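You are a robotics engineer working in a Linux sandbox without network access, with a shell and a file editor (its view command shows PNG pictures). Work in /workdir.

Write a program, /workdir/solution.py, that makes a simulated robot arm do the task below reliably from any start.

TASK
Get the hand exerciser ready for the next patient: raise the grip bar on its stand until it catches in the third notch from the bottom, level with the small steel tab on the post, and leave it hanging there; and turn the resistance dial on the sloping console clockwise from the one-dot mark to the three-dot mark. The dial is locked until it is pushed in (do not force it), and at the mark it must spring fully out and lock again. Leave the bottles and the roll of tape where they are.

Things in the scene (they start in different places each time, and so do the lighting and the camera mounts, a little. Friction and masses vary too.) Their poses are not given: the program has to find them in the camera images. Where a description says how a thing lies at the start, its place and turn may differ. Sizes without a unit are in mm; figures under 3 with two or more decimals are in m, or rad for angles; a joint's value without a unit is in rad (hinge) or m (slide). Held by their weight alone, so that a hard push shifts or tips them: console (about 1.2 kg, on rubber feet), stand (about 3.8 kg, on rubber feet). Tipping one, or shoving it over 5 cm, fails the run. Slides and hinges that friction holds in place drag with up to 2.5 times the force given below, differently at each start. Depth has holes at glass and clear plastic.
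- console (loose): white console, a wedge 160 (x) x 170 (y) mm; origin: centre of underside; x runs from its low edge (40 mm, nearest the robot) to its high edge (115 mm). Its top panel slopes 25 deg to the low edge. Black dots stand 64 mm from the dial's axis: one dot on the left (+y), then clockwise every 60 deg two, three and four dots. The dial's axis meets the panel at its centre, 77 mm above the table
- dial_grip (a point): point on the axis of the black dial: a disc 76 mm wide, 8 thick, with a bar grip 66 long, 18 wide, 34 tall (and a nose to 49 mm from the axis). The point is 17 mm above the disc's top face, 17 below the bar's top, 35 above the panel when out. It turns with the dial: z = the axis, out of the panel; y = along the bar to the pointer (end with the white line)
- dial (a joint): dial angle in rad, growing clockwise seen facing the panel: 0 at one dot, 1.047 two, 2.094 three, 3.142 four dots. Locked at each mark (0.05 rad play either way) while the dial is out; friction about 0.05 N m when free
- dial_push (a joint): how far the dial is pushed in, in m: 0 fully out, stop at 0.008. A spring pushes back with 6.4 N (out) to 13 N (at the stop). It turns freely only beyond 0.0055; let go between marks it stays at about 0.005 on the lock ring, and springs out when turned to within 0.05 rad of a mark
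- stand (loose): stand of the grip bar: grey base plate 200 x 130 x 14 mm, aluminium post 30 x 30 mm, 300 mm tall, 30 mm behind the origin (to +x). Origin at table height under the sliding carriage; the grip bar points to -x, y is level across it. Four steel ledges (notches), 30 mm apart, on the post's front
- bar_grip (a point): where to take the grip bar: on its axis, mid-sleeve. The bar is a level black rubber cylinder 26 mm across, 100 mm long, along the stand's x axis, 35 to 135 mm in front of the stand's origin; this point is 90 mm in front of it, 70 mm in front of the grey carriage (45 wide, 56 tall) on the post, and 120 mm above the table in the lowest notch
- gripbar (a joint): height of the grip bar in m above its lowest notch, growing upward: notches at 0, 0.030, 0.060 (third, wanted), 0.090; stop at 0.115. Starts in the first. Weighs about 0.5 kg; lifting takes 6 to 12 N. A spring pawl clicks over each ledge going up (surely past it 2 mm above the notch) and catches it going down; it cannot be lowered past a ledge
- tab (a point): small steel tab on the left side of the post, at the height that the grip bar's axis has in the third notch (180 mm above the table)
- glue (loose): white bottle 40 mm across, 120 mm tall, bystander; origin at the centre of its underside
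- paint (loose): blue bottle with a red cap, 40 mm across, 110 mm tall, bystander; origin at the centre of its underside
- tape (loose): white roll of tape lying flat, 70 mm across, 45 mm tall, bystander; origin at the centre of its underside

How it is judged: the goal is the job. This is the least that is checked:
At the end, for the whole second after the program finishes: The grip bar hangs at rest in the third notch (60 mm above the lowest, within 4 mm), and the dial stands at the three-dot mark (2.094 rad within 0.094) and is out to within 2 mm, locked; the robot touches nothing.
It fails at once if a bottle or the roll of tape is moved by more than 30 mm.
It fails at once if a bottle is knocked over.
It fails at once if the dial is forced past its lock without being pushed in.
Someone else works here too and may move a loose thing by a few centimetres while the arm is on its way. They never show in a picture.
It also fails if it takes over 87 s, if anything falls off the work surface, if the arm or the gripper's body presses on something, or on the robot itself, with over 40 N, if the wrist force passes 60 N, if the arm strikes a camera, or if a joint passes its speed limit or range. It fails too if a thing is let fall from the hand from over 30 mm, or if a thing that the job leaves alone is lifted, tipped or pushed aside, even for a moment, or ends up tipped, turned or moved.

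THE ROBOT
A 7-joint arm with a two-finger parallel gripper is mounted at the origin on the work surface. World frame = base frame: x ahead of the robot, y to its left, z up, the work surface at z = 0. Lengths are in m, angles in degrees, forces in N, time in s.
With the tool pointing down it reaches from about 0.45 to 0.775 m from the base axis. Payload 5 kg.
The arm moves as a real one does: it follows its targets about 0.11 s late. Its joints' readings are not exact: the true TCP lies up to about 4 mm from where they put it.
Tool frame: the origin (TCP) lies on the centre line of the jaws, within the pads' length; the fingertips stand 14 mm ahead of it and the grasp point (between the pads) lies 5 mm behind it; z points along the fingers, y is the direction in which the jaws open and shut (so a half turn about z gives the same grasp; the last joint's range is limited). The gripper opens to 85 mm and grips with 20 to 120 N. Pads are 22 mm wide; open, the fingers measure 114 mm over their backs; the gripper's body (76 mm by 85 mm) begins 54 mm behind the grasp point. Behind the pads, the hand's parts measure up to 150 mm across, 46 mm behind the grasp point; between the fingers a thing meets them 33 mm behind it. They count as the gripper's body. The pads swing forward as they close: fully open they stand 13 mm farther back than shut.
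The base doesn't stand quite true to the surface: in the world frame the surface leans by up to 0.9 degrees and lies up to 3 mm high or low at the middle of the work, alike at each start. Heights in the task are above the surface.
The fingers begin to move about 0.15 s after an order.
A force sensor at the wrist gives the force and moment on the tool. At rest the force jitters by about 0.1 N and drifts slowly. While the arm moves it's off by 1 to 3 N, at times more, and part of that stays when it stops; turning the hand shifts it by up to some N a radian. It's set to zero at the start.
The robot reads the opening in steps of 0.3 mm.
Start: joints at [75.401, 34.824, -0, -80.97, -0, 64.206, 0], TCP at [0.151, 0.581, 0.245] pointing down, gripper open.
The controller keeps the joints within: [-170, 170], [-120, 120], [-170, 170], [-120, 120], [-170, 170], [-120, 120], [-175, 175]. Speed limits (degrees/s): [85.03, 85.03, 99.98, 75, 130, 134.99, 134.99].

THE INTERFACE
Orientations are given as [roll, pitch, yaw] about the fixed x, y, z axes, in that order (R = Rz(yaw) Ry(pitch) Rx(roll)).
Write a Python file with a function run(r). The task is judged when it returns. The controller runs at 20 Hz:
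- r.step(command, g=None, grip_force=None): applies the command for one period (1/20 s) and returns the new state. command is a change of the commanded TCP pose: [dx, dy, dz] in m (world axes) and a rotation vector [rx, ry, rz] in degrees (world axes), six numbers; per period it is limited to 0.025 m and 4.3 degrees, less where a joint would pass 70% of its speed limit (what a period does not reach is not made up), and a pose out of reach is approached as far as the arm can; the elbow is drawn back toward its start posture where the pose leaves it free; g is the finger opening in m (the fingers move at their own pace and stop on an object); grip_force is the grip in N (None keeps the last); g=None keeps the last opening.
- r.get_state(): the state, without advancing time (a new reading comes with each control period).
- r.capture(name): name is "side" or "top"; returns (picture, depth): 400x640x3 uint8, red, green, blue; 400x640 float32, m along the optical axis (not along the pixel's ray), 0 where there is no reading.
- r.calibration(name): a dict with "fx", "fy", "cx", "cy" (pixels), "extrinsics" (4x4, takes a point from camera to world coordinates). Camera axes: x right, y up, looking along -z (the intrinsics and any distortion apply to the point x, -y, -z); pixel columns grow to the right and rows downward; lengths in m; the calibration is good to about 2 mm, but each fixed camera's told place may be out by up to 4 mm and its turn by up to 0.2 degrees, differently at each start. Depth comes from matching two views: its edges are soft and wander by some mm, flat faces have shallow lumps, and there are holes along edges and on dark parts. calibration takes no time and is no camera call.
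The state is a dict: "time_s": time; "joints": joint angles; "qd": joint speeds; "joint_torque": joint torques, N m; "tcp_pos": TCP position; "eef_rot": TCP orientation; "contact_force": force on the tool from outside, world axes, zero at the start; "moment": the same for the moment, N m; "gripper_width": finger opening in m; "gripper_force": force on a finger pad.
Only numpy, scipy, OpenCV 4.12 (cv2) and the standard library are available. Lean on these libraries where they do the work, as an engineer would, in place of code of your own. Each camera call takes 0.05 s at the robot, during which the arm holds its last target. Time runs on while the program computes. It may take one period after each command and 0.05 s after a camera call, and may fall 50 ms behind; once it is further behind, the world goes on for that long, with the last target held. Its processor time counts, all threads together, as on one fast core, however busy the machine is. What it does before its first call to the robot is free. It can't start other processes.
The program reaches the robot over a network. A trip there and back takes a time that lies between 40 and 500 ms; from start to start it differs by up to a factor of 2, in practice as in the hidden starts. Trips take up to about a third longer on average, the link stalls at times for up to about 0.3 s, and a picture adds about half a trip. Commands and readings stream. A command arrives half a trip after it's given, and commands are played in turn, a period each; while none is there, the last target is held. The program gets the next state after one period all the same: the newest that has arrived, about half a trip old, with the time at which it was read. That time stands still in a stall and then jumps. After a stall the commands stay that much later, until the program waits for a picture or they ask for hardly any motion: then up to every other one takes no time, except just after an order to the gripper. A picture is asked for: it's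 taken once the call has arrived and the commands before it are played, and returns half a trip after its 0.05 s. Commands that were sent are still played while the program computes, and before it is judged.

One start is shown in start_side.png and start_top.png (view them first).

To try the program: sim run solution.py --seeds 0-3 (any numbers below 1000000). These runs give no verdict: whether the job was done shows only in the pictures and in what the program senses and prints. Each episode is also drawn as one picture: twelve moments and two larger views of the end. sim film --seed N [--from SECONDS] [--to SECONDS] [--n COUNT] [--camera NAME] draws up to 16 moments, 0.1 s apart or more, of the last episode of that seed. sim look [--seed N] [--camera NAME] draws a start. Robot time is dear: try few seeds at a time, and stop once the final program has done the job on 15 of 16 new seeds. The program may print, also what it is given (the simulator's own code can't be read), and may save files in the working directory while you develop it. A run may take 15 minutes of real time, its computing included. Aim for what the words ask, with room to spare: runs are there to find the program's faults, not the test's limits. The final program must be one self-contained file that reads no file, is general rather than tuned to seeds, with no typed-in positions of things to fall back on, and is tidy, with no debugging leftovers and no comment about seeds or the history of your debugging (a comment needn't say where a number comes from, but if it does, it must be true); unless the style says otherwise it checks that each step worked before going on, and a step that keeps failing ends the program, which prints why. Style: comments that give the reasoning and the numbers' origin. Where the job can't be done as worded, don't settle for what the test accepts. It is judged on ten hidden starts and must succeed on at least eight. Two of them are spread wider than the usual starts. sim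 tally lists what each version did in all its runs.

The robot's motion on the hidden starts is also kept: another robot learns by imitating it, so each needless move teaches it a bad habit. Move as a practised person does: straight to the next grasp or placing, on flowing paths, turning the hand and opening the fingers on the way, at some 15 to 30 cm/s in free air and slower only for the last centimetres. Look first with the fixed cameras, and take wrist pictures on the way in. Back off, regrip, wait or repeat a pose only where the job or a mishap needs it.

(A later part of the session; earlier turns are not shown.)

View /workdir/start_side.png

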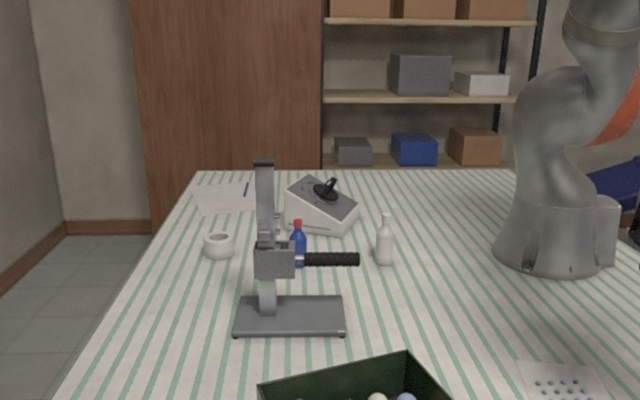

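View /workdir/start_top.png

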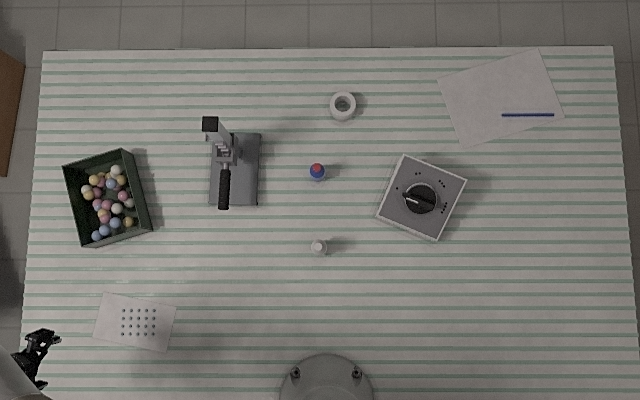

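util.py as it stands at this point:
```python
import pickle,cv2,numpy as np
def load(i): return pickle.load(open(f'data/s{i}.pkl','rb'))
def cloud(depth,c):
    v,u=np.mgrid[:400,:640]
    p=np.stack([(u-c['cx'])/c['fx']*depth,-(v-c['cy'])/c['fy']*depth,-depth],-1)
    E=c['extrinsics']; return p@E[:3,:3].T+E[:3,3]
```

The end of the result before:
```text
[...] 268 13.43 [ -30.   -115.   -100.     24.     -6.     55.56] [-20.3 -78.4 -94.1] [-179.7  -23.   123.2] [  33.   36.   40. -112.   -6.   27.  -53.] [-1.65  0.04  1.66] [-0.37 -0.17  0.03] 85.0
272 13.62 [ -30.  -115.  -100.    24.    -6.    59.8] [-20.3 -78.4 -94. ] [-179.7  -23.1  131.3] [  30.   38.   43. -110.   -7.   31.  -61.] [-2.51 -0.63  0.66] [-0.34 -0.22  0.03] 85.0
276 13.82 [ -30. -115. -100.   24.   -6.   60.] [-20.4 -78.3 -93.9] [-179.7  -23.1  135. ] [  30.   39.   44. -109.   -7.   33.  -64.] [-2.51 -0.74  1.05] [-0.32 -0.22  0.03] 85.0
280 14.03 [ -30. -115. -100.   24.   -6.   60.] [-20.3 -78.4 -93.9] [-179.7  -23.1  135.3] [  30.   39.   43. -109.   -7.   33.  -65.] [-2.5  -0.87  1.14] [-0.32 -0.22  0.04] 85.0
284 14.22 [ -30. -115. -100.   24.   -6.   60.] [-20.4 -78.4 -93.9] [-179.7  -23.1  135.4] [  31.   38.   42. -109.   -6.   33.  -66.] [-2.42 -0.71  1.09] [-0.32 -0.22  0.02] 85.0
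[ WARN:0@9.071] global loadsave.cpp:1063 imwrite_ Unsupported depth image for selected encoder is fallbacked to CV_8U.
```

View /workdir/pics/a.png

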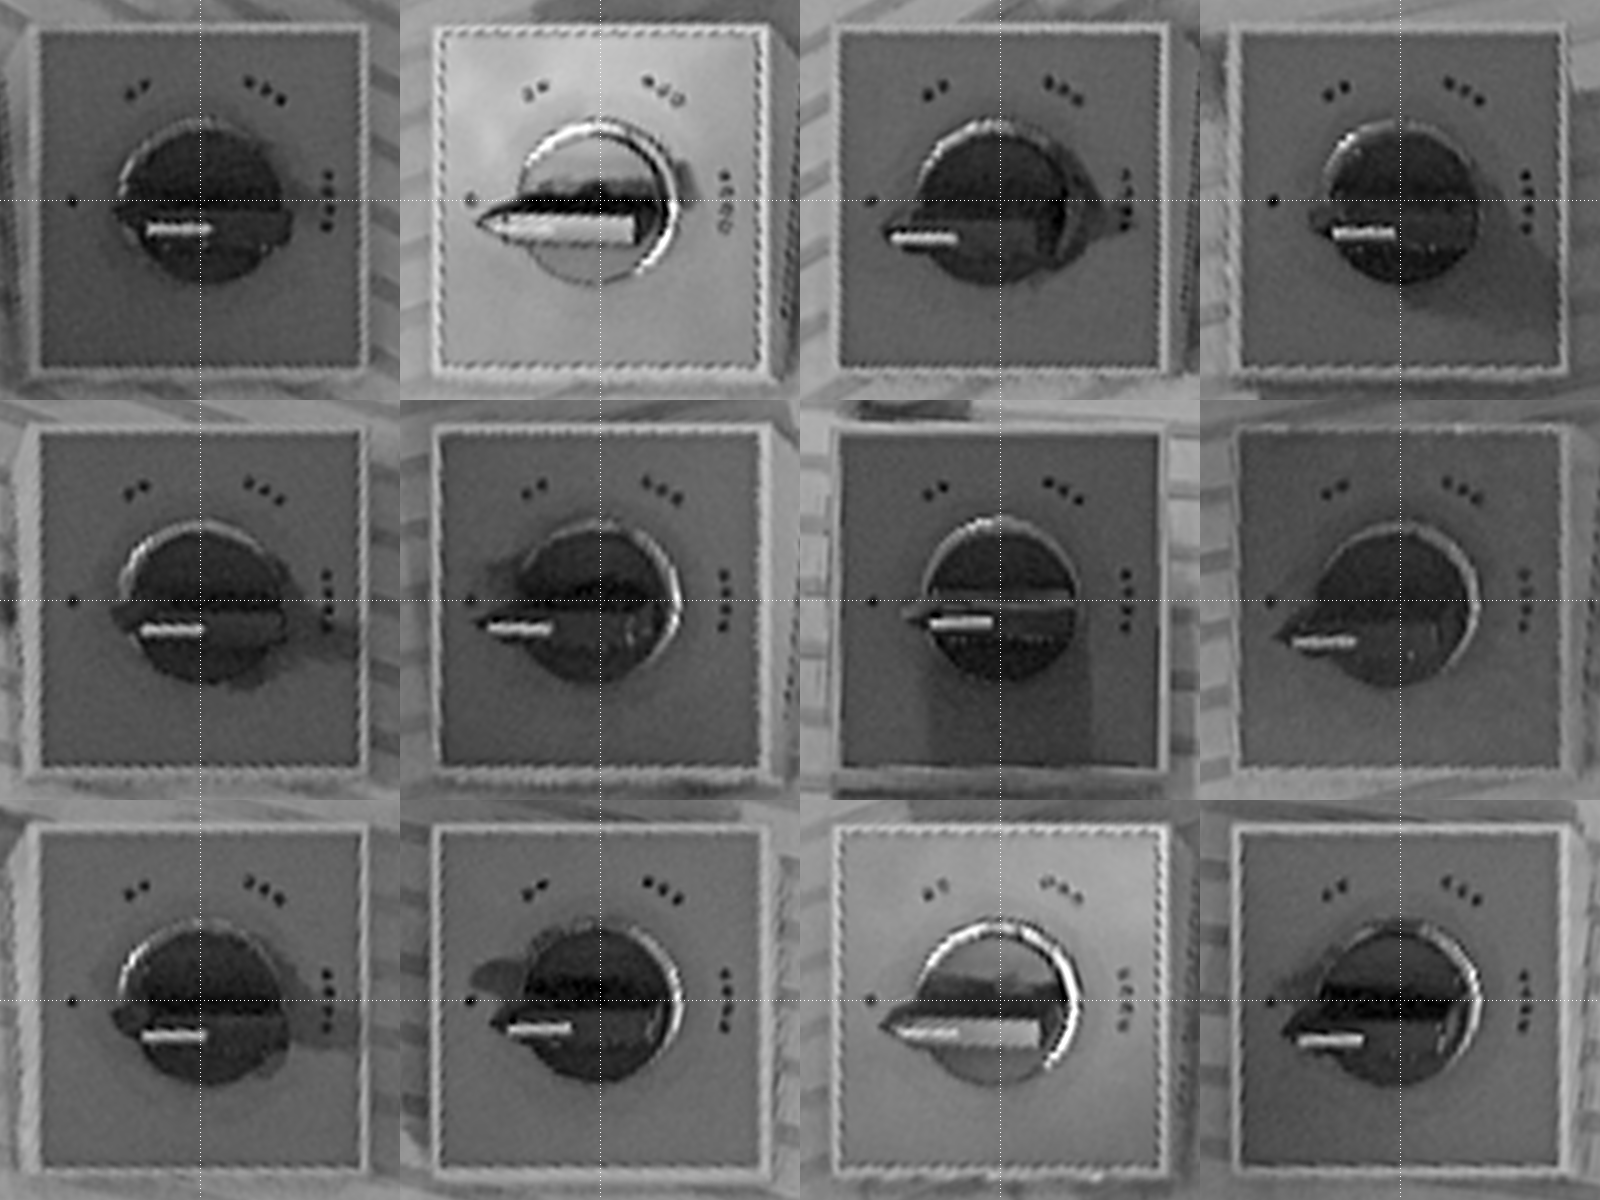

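```bash
cd /workdir; cat > base.py <<'E'
import numpy as np
from scipy import ndimage
from scipy.interpolate import BSpline
from scipy.optimize import least_squares
from scipy.spatial.transform import Rotation, Slerp

# ---------------------------------------------------------------- known sizes
# From the task's description unless a comment says otherwise; m, N, s, rad.
DT = 0.05
X, Y, Z = np.eye(3)

SLOPE = np.radians(25)
PANEL_CENTRE = np.array([0, 0, 0.0775])     # halfway between the 40 and 115 mm edges
PANEL = Rotation.from_rotvec(-SLOPE * Y)    # x up the slope, z along the dial's axis
DISC_TOP, KNOB_TOP = 0.018, 0.052           # above the panel; "knob" is the dial's bar grip
KNOB_WIDTH = 0.018
DIAL_GOAL = np.radians(120)

BAR_GRIP = np.array([-0.090, 0, 0.120])
BAR_WIDTH = 0.026
NOTCH = 0.060

FINGERTIP = 0.014                           # ahead of the TCP
PAD_HALF_WIDTH = 0.011

# The link lengths of a KUKA iiwa 14. With the hand's length they reproduce the
# start TCP from the start joints.
SHOULDER = np.array([0, 0, 0.36])
UPPER_ARM, FOREARM, HAND = 0.42, 0.40, 0.2855
# The elbow stops at 120 deg, with the wrist 0.410 from the shoulder; this is 118.7 deg.
WRIST_MIN = 0.418

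# Fingers along -z, jaws closing along y.
HAND_DOWN = Rotation.from_rotvec(np.pi * X)


class Mishap(Exception):
    """A step did not work; the message says why."""


def about(axis, angle):
    return Rotation.from_rotvec(np.multiply.outer(angle, axis))


def norm(v):
    return np.linalg.norm(v, axis=-1)


def smoothstep(x):
    x = np.clip(x, 0, 1)
    return x * x * (3 - 2 * x)


# --------------------------------------------------------------------- shapes
# Signed distances (negative inside) from points in a thing's own frame.

def box(p, low, high):
    low, high = np.array(low), np.array(high)
    q = np.abs(p - (low + high) / 2) - (high - low) / 2
    return norm(np.maximum(q, 0)) + np.minimum(q.max(-1), 0)


def cylinder(radial, axial):
    """From the distances beyond the curved face and beyond the end faces."""
    return (np.hypot(np.maximum(radial, 0), np.maximum(axial, 0))
            + np.minimum(np.maximum(radial, axial), 0))


def stand_shape(p, lift=0.0):
    """Post, carriage and bar. The carriage's back face was measured in depth pictures."""
    q = p - lift * Z
    post = box(p, (0.015, -0.015, 0), (0.045, 0.015, 0.300))
    carriage = box(q, (-0.020, -0.0225, 0.092), (0.052, 0.0225, 0.148))
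    bar = cylinder(np.hypot(q[:, 1], q[:, 2] - BAR_GRIP[2]) - BAR_WIDTH / 2,
                   np.abs(q[:, 0] + 0.085) - 0.050)
    return np.minimum.reduce([post, carriage, bar])


def console_shape(p):
    """Wedge, disc and knob, with the dial at the one-dot mark."""
    q = (p - PANEL_CENTRE) @ PANEL.as_matrix()
    wedge = np.maximum(box(p, (-0.080, -0.085, -0.1), (0.080, 0.085, 0.2)), q[:, 2])
    disc = cylinder(np.hypot(q[:, 0], q[:, 1]) - 0.038, np.abs(q[:, 2]) - DISC_TOP)
    knob = box(q, (-KNOB_WIDTH / 2, -0.033, 0), (KNOB_WIDTH / 2, 0.033, KNOB_TOP))
    return np.minimum.reduce([wedge, disc, knob])


# ----------------------------------------------------------------- perception
# Things stand on the table, so a pose is (x, y, yaw) in a frame levelled on it.

def into_frame(points, pose):
    """Points (n, 3) in the frame of one pose (3,) or of many (m, 3)."""
    x, y, yaw = np.asarray(pose).T[..., None]
    dx, dy = points[:, 0] - x, points[:, 1] - y
    c, s = np.cos(yaw), np.sin(yaw)
    return np.stack([c * dx + s * dy, c * dy - s * dx, points[:, 2] + 0 * dx], -1)


def thinned(points, count):
    return points[np.linspace(0, len(points) - 1, min(count, len(points))).astype(int)]


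def pose_grid(reach, step, turn, turn_step):
    shifts = np.arange(-reach, reach + step / 2, step)
    turns = np.radians(np.arange(-turn, turn + turn_step / 2, turn_step))
    return np.stack(np.meshgrid(shifts, shifts, turns), -1).reshape(-1, 3)


class Thing:
    """A known shape whose pose is fitted to depth points."""
    CELL = 0.005
    CORNER = np.array([-0.16, -0.11, 0.0])
    CELLS = np.array([54, 45, 65])

    def __init__(self, name, shape):
        self.name, self.shape, self.pose = name, shape, None
        # Closeness to the surface, tabulated so that a search costs only look-ups.
        # Its 8 mm width bridges the search's steps.
        centres = np.indices(self.CELLS).reshape(3, -1).T * self.CELL + self.CORNER
        self.closeness = np.exp(-(shape(centres) / 0.008) ** 2).reshape(self.CELLS)

    def distance(self, points, pose):
        return np.abs(self.shape(into_frame(points, pose)))

    def search(self, points, poses):
        """The pose among many that puts most of the points on the surface."""
        local = into_frame(thinned(points, 250), poses)
        cells = ((local - self.CORNER) / self.CELL).reshape(-1, 3).T
        score = ndimage.map_coordinates(self.closeness, cells, order=0)
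        return poses[score.reshape(len(poses), -1).sum(1).argmax()]

    def refine(self, points, pose):
        """Robust least squares; 3 mm is the depth noise measured on the bare table."""
        points = points[norm(points[:, :2] - pose[:2]) < 0.16]
        for gate, count in ((0.020, 300), (0.010, 1500)):
            near = thinned(points[self.distance(points, pose) < gate], count)
            if len(near) < 100:
                raise Mishap(f"too little of the {self.name} is in view")
            pose = least_squares(lambda p: self.shape(into_frame(near, p)), pose,
                                 loss="soft_l1", f_scale=0.003, x_scale=[1, 1, 10],
                                 ftol=1e-3, max_nfev=8).x
        return pose


class Camera:
    """A fixed depth camera, levelled on the table as it sees it."""
    # Where the table's plane is measured: the middle of the arm's reach.
    MIDDLE = np.array([0.6, 0, 0])

    def __init__(self, r, name):
        self.r, self.name = r, name
        c = r.calibration(name)
        row, col = np.mgrid[:400, :640]
        rays = np.stack([(col - c["cx"]) / c["fx"], (c["cy"] - row) / c["fy"],
                         -np.ones(row.shape)], -1)
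        self.rays = (rays @ c["extrinsics"][:3, :3].T).astype(np.float32)
        self.origin = c["extrinsics"][:3, 3].copy()
        self.turn = np.eye(3)
        self.depth = None

    def capture(self):
        self.depth = self.r.capture(self.name)[1]

    def points(self, stride=1, above=-0.03):
        """The last picture's points in the work area, up to the top of the post."""
        depth, rays = self.depth[::stride, ::stride], self.rays[::stride, ::stride]
        height = self.origin[2] + depth * (rays @ self.turn[2].astype(np.float32))
        keep = (depth > 0) & (height > above) & (height < 0.31)
        p = self.origin + (rays[keep] * depth[keep, None]) @ self.turn.T
        return p[(p[:, 0] > 0.22) & (p[:, 0] < 0.95) & (np.abs(p[:, 1]) < 0.62)]

    def level(self):
        """Make the table z = 0. Returns its lean (a rotation vector) and its height."""
        p = self.points(stride=3) - self.MIDDLE
        p = p[(p[:, 2] < 0.02) & (np.abs(p[:, 0]) < 0.28) & (np.abs(p[:, 1]) < 0.5)]
        terms = np.c_[p[:, :2], np.ones(len(p))]
        flat = np.ones(len(p), bool)
        for _ in range(4):
            plane = np.linalg.lstsq(terms[flat], p[flat, 2], rcond=None)[0]
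            error = p[:, 2] - terms @ plane
            flat = np.abs(error) < 2.5 * error[flat].std()
        lean = np.array([plane[1], -plane[0], 0])
        self.turn = Rotation.from_rotvec(-lean).as_matrix()
        self.origin = self.turn @ (self.origin - self.MIDDLE - plane[2] * Z) + self.MIDDLE
        return np.append(lean, plane[2])


class Scene:
    """Where the stand and the console are."""
    # Lower points belong to the table or to the stand's 14 mm base plate.
    LOWEST = 0.025

    def __init__(self, r):
        self.stand = Thing("stand", stand_shape)
        self.console = Thing("console", console_shape)
        self.cameras = [Camera(r, "top"), Camera(r, "side")]
        self.lean, self.height = Rotation.identity(), 0.0

    def first_look(self):
        for camera in self.cameras:
            camera.capture()
        # Each camera's told place is off by some mm in its own way, so the mean of
        # the two is the best guess, for the table here and for the things below.
        table = np.mean([camera.level() for camera in self.cameras], 0)
        self.lean, self.height = Rotation.from_rotvec(table[:3]), table[3]
        top, side = (camera.points(above=self.LOWEST) for camera in self.cameras)
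        self.find_stand(top)
        self.find_console(top)
        things = (self.stand, self.console)
        by_top = np.array([thing.refine(top, thing.pose) for thing in things])
        by_side = np.array([thing.refine(side, p) for thing, p in zip(things, by_top)])
        shift = np.append((by_side - by_top)[:, :2].mean(0) / 2, 0)
        self.cameras[0].origin += shift
        self.cameras[1].origin -= shift
        for thing, a, b in zip(things, by_top, by_side):
            thing.pose = (a + b) / 2

    def find_stand(self, points):
        """Only the post is as tall as 0.3 m; the bar is then sought all around it."""
        cap = points[points[:, 2] > 0.28]
        if len(cap) < 20:
            raise Mishap("the stand's post is not in view")
        post = np.median(cap, 0)[:2]
        yaw = np.radians(np.arange(-180, 180, 4))
        poses = np.c_[post[0] - 0.030 * np.cos(yaw), post[1] - 0.030 * np.sin(yaw), yaw]
        near = points[(norm(points[:, :2] - post) < 0.17) & (points[:, 2] > 0.1)]
        self.stand.pose = self.stand.search(near, poses)

    def find_console(self, points):
        """The panel is the largest patch of the height map with a 25 deg slope."""
        cell = 0.01
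        low = points[:, :2].min(0)
        index = tuple(((points[:, :2] - low) / cell).astype(int).T)
        count = np.zeros((index[0].max() + 1, index[1].max() + 1))
        total = count.copy()
        np.add.at(count, index, 1)
        np.add.at(total, index, points[:, 2])
        height = total / np.maximum(count, 1)
        rise = np.stack([ndimage.sobel(height, axis) / (8 * cell) for axis in (0, 1)], -1)
        sloped = (np.abs(norm(rise) - np.tan(SLOPE)) < 0.12) & (count > 5)
        # A window of the console's size holds most such cells when it lies on the console.
        slope = ndimage.uniform_filter(rise * sloped[..., None], (15, 15, 1), mode="constant")
        best = np.unravel_index(norm(slope).argmax(), height.shape)
        if norm(slope[best]) < 0.06:
            raise Mishap("the console's panel is not in view")
        guess = np.append(low + (np.array(best) + 0.5) * cell,
                          np.arctan2(slope[best][1], slope[best][0]))
        near = points[norm(points[:, :2] - guess[:2]) < 0.15]
        self.console.pose = self.console.search(near, guess + pose_grid(0.036, 0.012, 12, 6))

    def look_again(self, thing, arm):
        """Follow a thing that someone may have moved. Returns how far it has gone."""
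        for camera in self.cameras:
            camera.capture()
        points = np.vstack([camera.points(above=self.LOWEST) for camera in self.cameras])
        points = points[norm(points[:, :2] - thing.pose[:2]) < 0.22]
        # Leave out the hand: 150 mm across, from the fingertips back.
        in_hand = arm.rot.inv().apply(self.to_world(points) - arm.pos)
        points = points[(in_hand[:, 2] > FINGERTIP + 0.01)
                        | (norm(in_hand[:, :2] / [0.055, 0.085]) > 1)]
        pose = thing.search(points, thing.pose + pose_grid(0.06, 0.012, 18, 6))
        pose = thing.refine(points, pose)
        print('   relook', thing.name, len(points), ((pose-thing.pose)*[1e3,1e3,57.3]).round(1), arm.r.get_state()['time_s'])
        moved = norm(pose[:2] - thing.pose[:2])
        # Within the fit's scatter the first, unobstructed look is the better one.
        if moved > 0.004 or abs(pose[2] - thing.pose[2]) > np.radians(2.5):
            thing.pose = pose
        return moved

    def to_world(self, points):
        return self.lean.apply(points - Camera.MIDDLE) + Camera.MIDDLE + self.height * Z

    def frame(self, thing):
        """A thing's origin and orientation in the world."""
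        x, y, yaw = thing.pose
        return self.to_world(np.array([x, y, 0])), self.lean * about(Z, yaw)


# --------------------------------------------------------------------- motion

def wrist_offset(pos, rot):
    """From the shoulder to the wrist, for a TCP pose (or many)."""
    return pos - HAND * rot.apply(Z) - SHOULDER


def within_reach(pos, rot):
    """Lean the hand outward about the TCP where the elbow could not fold far enough."""
    toward, back = pos - SHOULDER, -rot.apply(Z)
    span = norm(toward)
    # A soft maximum, so that the lean sets in gradually along a path.
    wanted = WRIST_MIN + 0.003 * np.logaddexp(0, (norm(wrist_offset(pos, rot)) - WRIST_MIN) / 0.003)
    angle = np.arccos(np.clip((wanted ** 2 - span ** 2 - HAND ** 2) / (2 * span * HAND), -1, 1))
    axis = np.cross(back, toward)
    lean = np.arctan2(norm(axis), (back * toward).sum(-1)) - angle
    return Rotation.from_rotvec(axis * (lean / norm(axis))[..., None]) * rot


def curve(points, count=120):
    """Evenly spaced points on the B-spline with these control points, and their distances."""
    degree = min(3, len(points) - 1)
    knots = np.r_[[0] * degree, np.linspace(0, 1, len(points) - degree + 1), [1] * degree]
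    spline, u = BSpline(knots, np.array(points), degree), np.linspace(0, 1, count)
    run = np.r_[0, np.cumsum(norm(np.diff(spline(u), axis=0)))]
    even = np.linspace(0, run[-1], count)
    return spline(np.interp(even, run, u)), even


def eased(duration, ramp):
    """Progress from 0 to 1, a value a period, with smooth ramps of the speed at both ends."""
    ramp = min(ramp, duration)
    count = int(np.ceil((duration + ramp) / DT))
    t = (np.arange(count) + 0.5) * (duration + ramp) / count
    speed = smoothstep(t / ramp) * smoothstep((t[-1] + t[0] - t) / ramp)
    return np.cumsum(speed) / speed.sum()


class Arm:
    """Keeps the commanded pose, and the wrist force freed of the sensor's offset."""

    def __init__(self, r):
        self.r = r
        self.state = r.get_state()
        self.pos, self.rot = self.measured()
        self.start_rot = self.rot.as_matrix()
        self.fresh = True
        # The sensor is zeroed in world axes but its offset turns with the hand, so in
        # free air it reads (R - R_start) b. These are the normal equations for b.
        self.bias_lhs, self.bias_rhs = 0.05 * np.eye(3), np.zeros(3)
        self.tare = np.zeros(3)

    def measured(self):
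        return (np.array(self.state["tcp_pos"]),
                Rotation.from_euler("xyz", self.state["eef_rot"], degrees=True))

    def turned(self):
        return self.measured()[1].as_matrix() - self.start_rot

    def force(self):
        bias = self.turned() @ np.linalg.solve(self.bias_lhs, self.bias_rhs)
        return self.state["contact_force"] - bias - self.tare

    def learn_bias(self):
        turned = self.turned()
        self.bias_lhs += turned.T @ turned
        self.bias_rhs += turned.T @ self.state["contact_force"]

    def zero_force(self):
        self.tare = self.tare + self.force()

    def step(self, pos=None, rot=None, opening=None, grip=None):
        pos = self.pos if pos is None else pos
        rot = self.rot if rot is None else rot
        command = np.r_[pos - self.pos, (rot * self.rot.inv()).as_rotvec(degrees=True)]
        before = self.state["time_s"]
        self.state = self.r.step(command, opening, grip)
        self.fresh = self.state["time_s"] > before
        self.pos, self.rot = pos, rot

    def resync(self):
        """At rest in free air: write off what the controller dropped at its speed limits."""
        self.state = self.r.get_state()
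        pos, rot = self.measured()
        print('   resync', ((pos-self.pos)*1e3).round(2), np.degrees((rot*self.rot.inv()).magnitude()).round(2))
        if norm(pos - self.pos) > 0.001 or (rot * self.rot.inv()).magnitude() > 0.005:
            self.pos, self.rot = pos, rot

    def follow(self, pos, rot, speed, opening=None, ramp=0.45):
        """Run along a path in free air; stops if the hand meets something."""
        wrist = wrist_offset(pos, rot)
        elbow = np.arccos(np.clip((norm(wrist) ** 2 - UPPER_ARM ** 2 - FOREARM ** 2)
                                  / (2 * UPPER_ARM * FOREARM), -1, 1))
        # The controller drops motion beyond 70% of a joint's limit: 52 deg/s for the
        # elbow, 59 for the base, 94 for the wrist. Each piece gets time to stay below.
        times = np.max([norm(np.diff(pos, axis=0)) / speed,
                        np.abs(np.diff(elbow)) / np.radians(42),
                        np.abs(np.diff(np.arctan2(wrist[:, 1], wrist[:, 0]))) / np.radians(40),
                        (rot[1:] * rot[:-1].inv()).magnitude() / np.radians(70)], 0)
        clock = np.r_[0, np.cumsum(ndimage.gaussian_filter1d(times, 3) + 1e-6)]
        index = np.arange(len(pos))
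        at = np.interp(eased(clock[-1], ramp) * clock[-1], clock, index)
        places = np.c_[tuple(np.interp(at, index, column) for column in pos.T)]
        for place, turn in zip(places, Slerp(index, rot)(at)):
            self.step(place, turn, opening)
            # Motion alone shows as up to 3 N, and the offset is only being learnt.
            if norm(self.force()) > 10:
                raise Mishap("the hand met something on its way")
            self.learn_bias()
E
cat > exp1.py <<'E'
import sys; sys.path.insert(0,'/workdir')
from base import *
import pickle,time
def go(arm,pts,rot,speed,op,lead=0):
    pos,s=curve([arm.pos]+pts); R=Slerp([0,1],Rotation.concatenate([arm.rot,rot]))(smoothstep((s-lead)/(s[-1]-lead)))
    arm.follow(pos,within_reach(pos,R),speed,op)
def show(arm,tag,p0):
    s=arm.state;R=arm.rot.inv()
    print(tag,'%.2f'%s['time_s'],'cmd',(R.apply(arm.pos-p0)*1e3).round(2),'meas',(R.apply(s['tcp_pos']-p0)*1e3).round(2),'F',R.apply(arm.force()).round(1),'M',R.apply(s['moment']).round(2),'w %.1f gf %.1f'%(s['gripper_width']*1e3,s['gripper_force']))
def run(r):
    np.set_printoptions(suppress=True,linewidth=200)
    sc=Scene(r); arm=Arm(r); sc.first_look(); print(sc.stand.pose,sc.console.pose,r.get_state()['time_s'])
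    o,R=sc.frame(sc.stand); g=o+R.apply(BAR_GRIP)
    go(arm,[np.array([.35,.45,.26]),g+[-.05,0,.12],g+[-.01,0,.06]],R*HAND_DOWN,.28,.06)
    sc.look_again(sc.stand,arm); arm.resync()
    o,R=sc.frame(sc.stand); g=o+R.apply(BAR_GRIP)
    go(arm,[g+.03*Z,g],R*HAND_DOWN,.12,.056)
    for i in range(5): arm.step()
    arm.zero_force()
    for i,w in enumerate(np.r_[np.arange(.05,.02,-.001),[.02]*8]):
        arm.step(opening=w,grip=30); show(arm,'close',g)
    for i,h in enumerate(np.r_[np.linspace(0,.07,36),np.linspace(.07,.059,24),[.059]*6]):
        arm.step(g+h*R.apply(Z)); 
        if i%2==0 or i>50: show(arm,'lift',g)
    for i in range(8): arm.step(opening=.06)
    o,R=sc.frame(sc.console); D=R*PANEL; n=D.apply(Z); g=o+R.apply(PANEL_CENTRE)+.039*n; H=D*about(Z,np.pi/2)*HAND_DOWN
    go(arm,[arm.pos+.04*Z,arm.pos+.08*Z,(arm.pos+g)/2+[-.08,0,.1],g+.11*n,g+.06*n],H,.28,.05,.04)
    sc.look_again(sc.console,arm); arm.resync()
    o,R=sc.frame(sc.console); D=R*PANEL; n=D.apply(Z); g=o+R.apply(PANEL_CENTRE)+.039*n; H=D*about(Z,np.pi/2)*HAND_DOWN
    go(arm,[g+.03*n,g],H,.12,.048)
    for i in range(5): arm.step()
    arm.zero_force()
    for i,w in enumerate(np.r_[np.arange(.042,.012,-.001),[.012]*8]):
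        arm.step(opening=w,grip=40); show(arm,'close',g)
    d=0
    while d<.012 and arm.force()@n<18:
        d+=.00025; arm.step(g-d*n); show(arm,'push',g)
    for i in range(6): arm.step(); show(arm,'hold',g)
    for i,a in enumerate(np.r_[eased(3,.4),[1]*6]):
        arm.step(rot=about(n,-a*DIAL_GOAL)*H)
        if i%2==0: show(arm,'turn',g)
    while d>0:
        d-=.0005; arm.step(g-d*n); show(arm,'out',g)
    for i in range(6): arm.step(); show(arm,'hold',g)
    for i in range(8): arm.step(opening=.05)
    go(arm,[g+.08*n],arm.rot,.15,.05)
E
cat > off.py <<'E'
from util import load
import time,numpy as np, importlib,sys
B=importlib.import_module(sys.argv[1])
class R:
    def __init__(s,i): s.d=load(i)
    def capture(s,n): return s.d[n][0]
    def calibration(s,n): return s.d[n+'_cal']
for i in range(12):
    sc=B.Scene(R(i)); t=time.process_time(); sc.first_look(); t=time.process_time()-t
    print(i,(sc.stand.pose*[1,1,57.3]).round(3),(sc.console.pose*[1,1,57.3]).round(3),round(t,3))
E
OMP_NUM_THREADS=1 python3 off.py base
```

```text
0 [0.573 0.321 7.664] [ 0.65  -0.145 29.955] 0.07
1 [ 0.664 -0.124  8.427] [  0.65    0.234 -20.398] 0.074
2 [  0.561  -0.14  -30.522] [  0.606   0.237 -30.233] 0.064
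3 [  0.595   0.243 -28.808] [  0.502  -0.147 -11.397] 0.066
4 [0.451 0.328 9.184] [ 0.598 -0.118 19.016] 0.083
5 [ 0.624 -0.115 -9.843] [  0.631   0.322 -14.564] 0.069
6 [ 0.541  0.349 28.72 ] [ 0.625 -0.067  5.223] 0.069
7 [  0.53   -0.108 -12.382] [  0.525   0.287 -12.124] 0.069
8 [ 0.536  0.159 19.55 ] [ 0.531 -0.199 13.252] 0.084
9 [ 0.623 -0.25  -2.371] [ 0.537  0.229 14.986] 0.089
10 [ 0.527 -0.214  8.034] [  0.611   0.209 -19.434] 0.084
11 [ 0.587 -0.076 11.972] [0.413 0.261 6.039] 0.09
```

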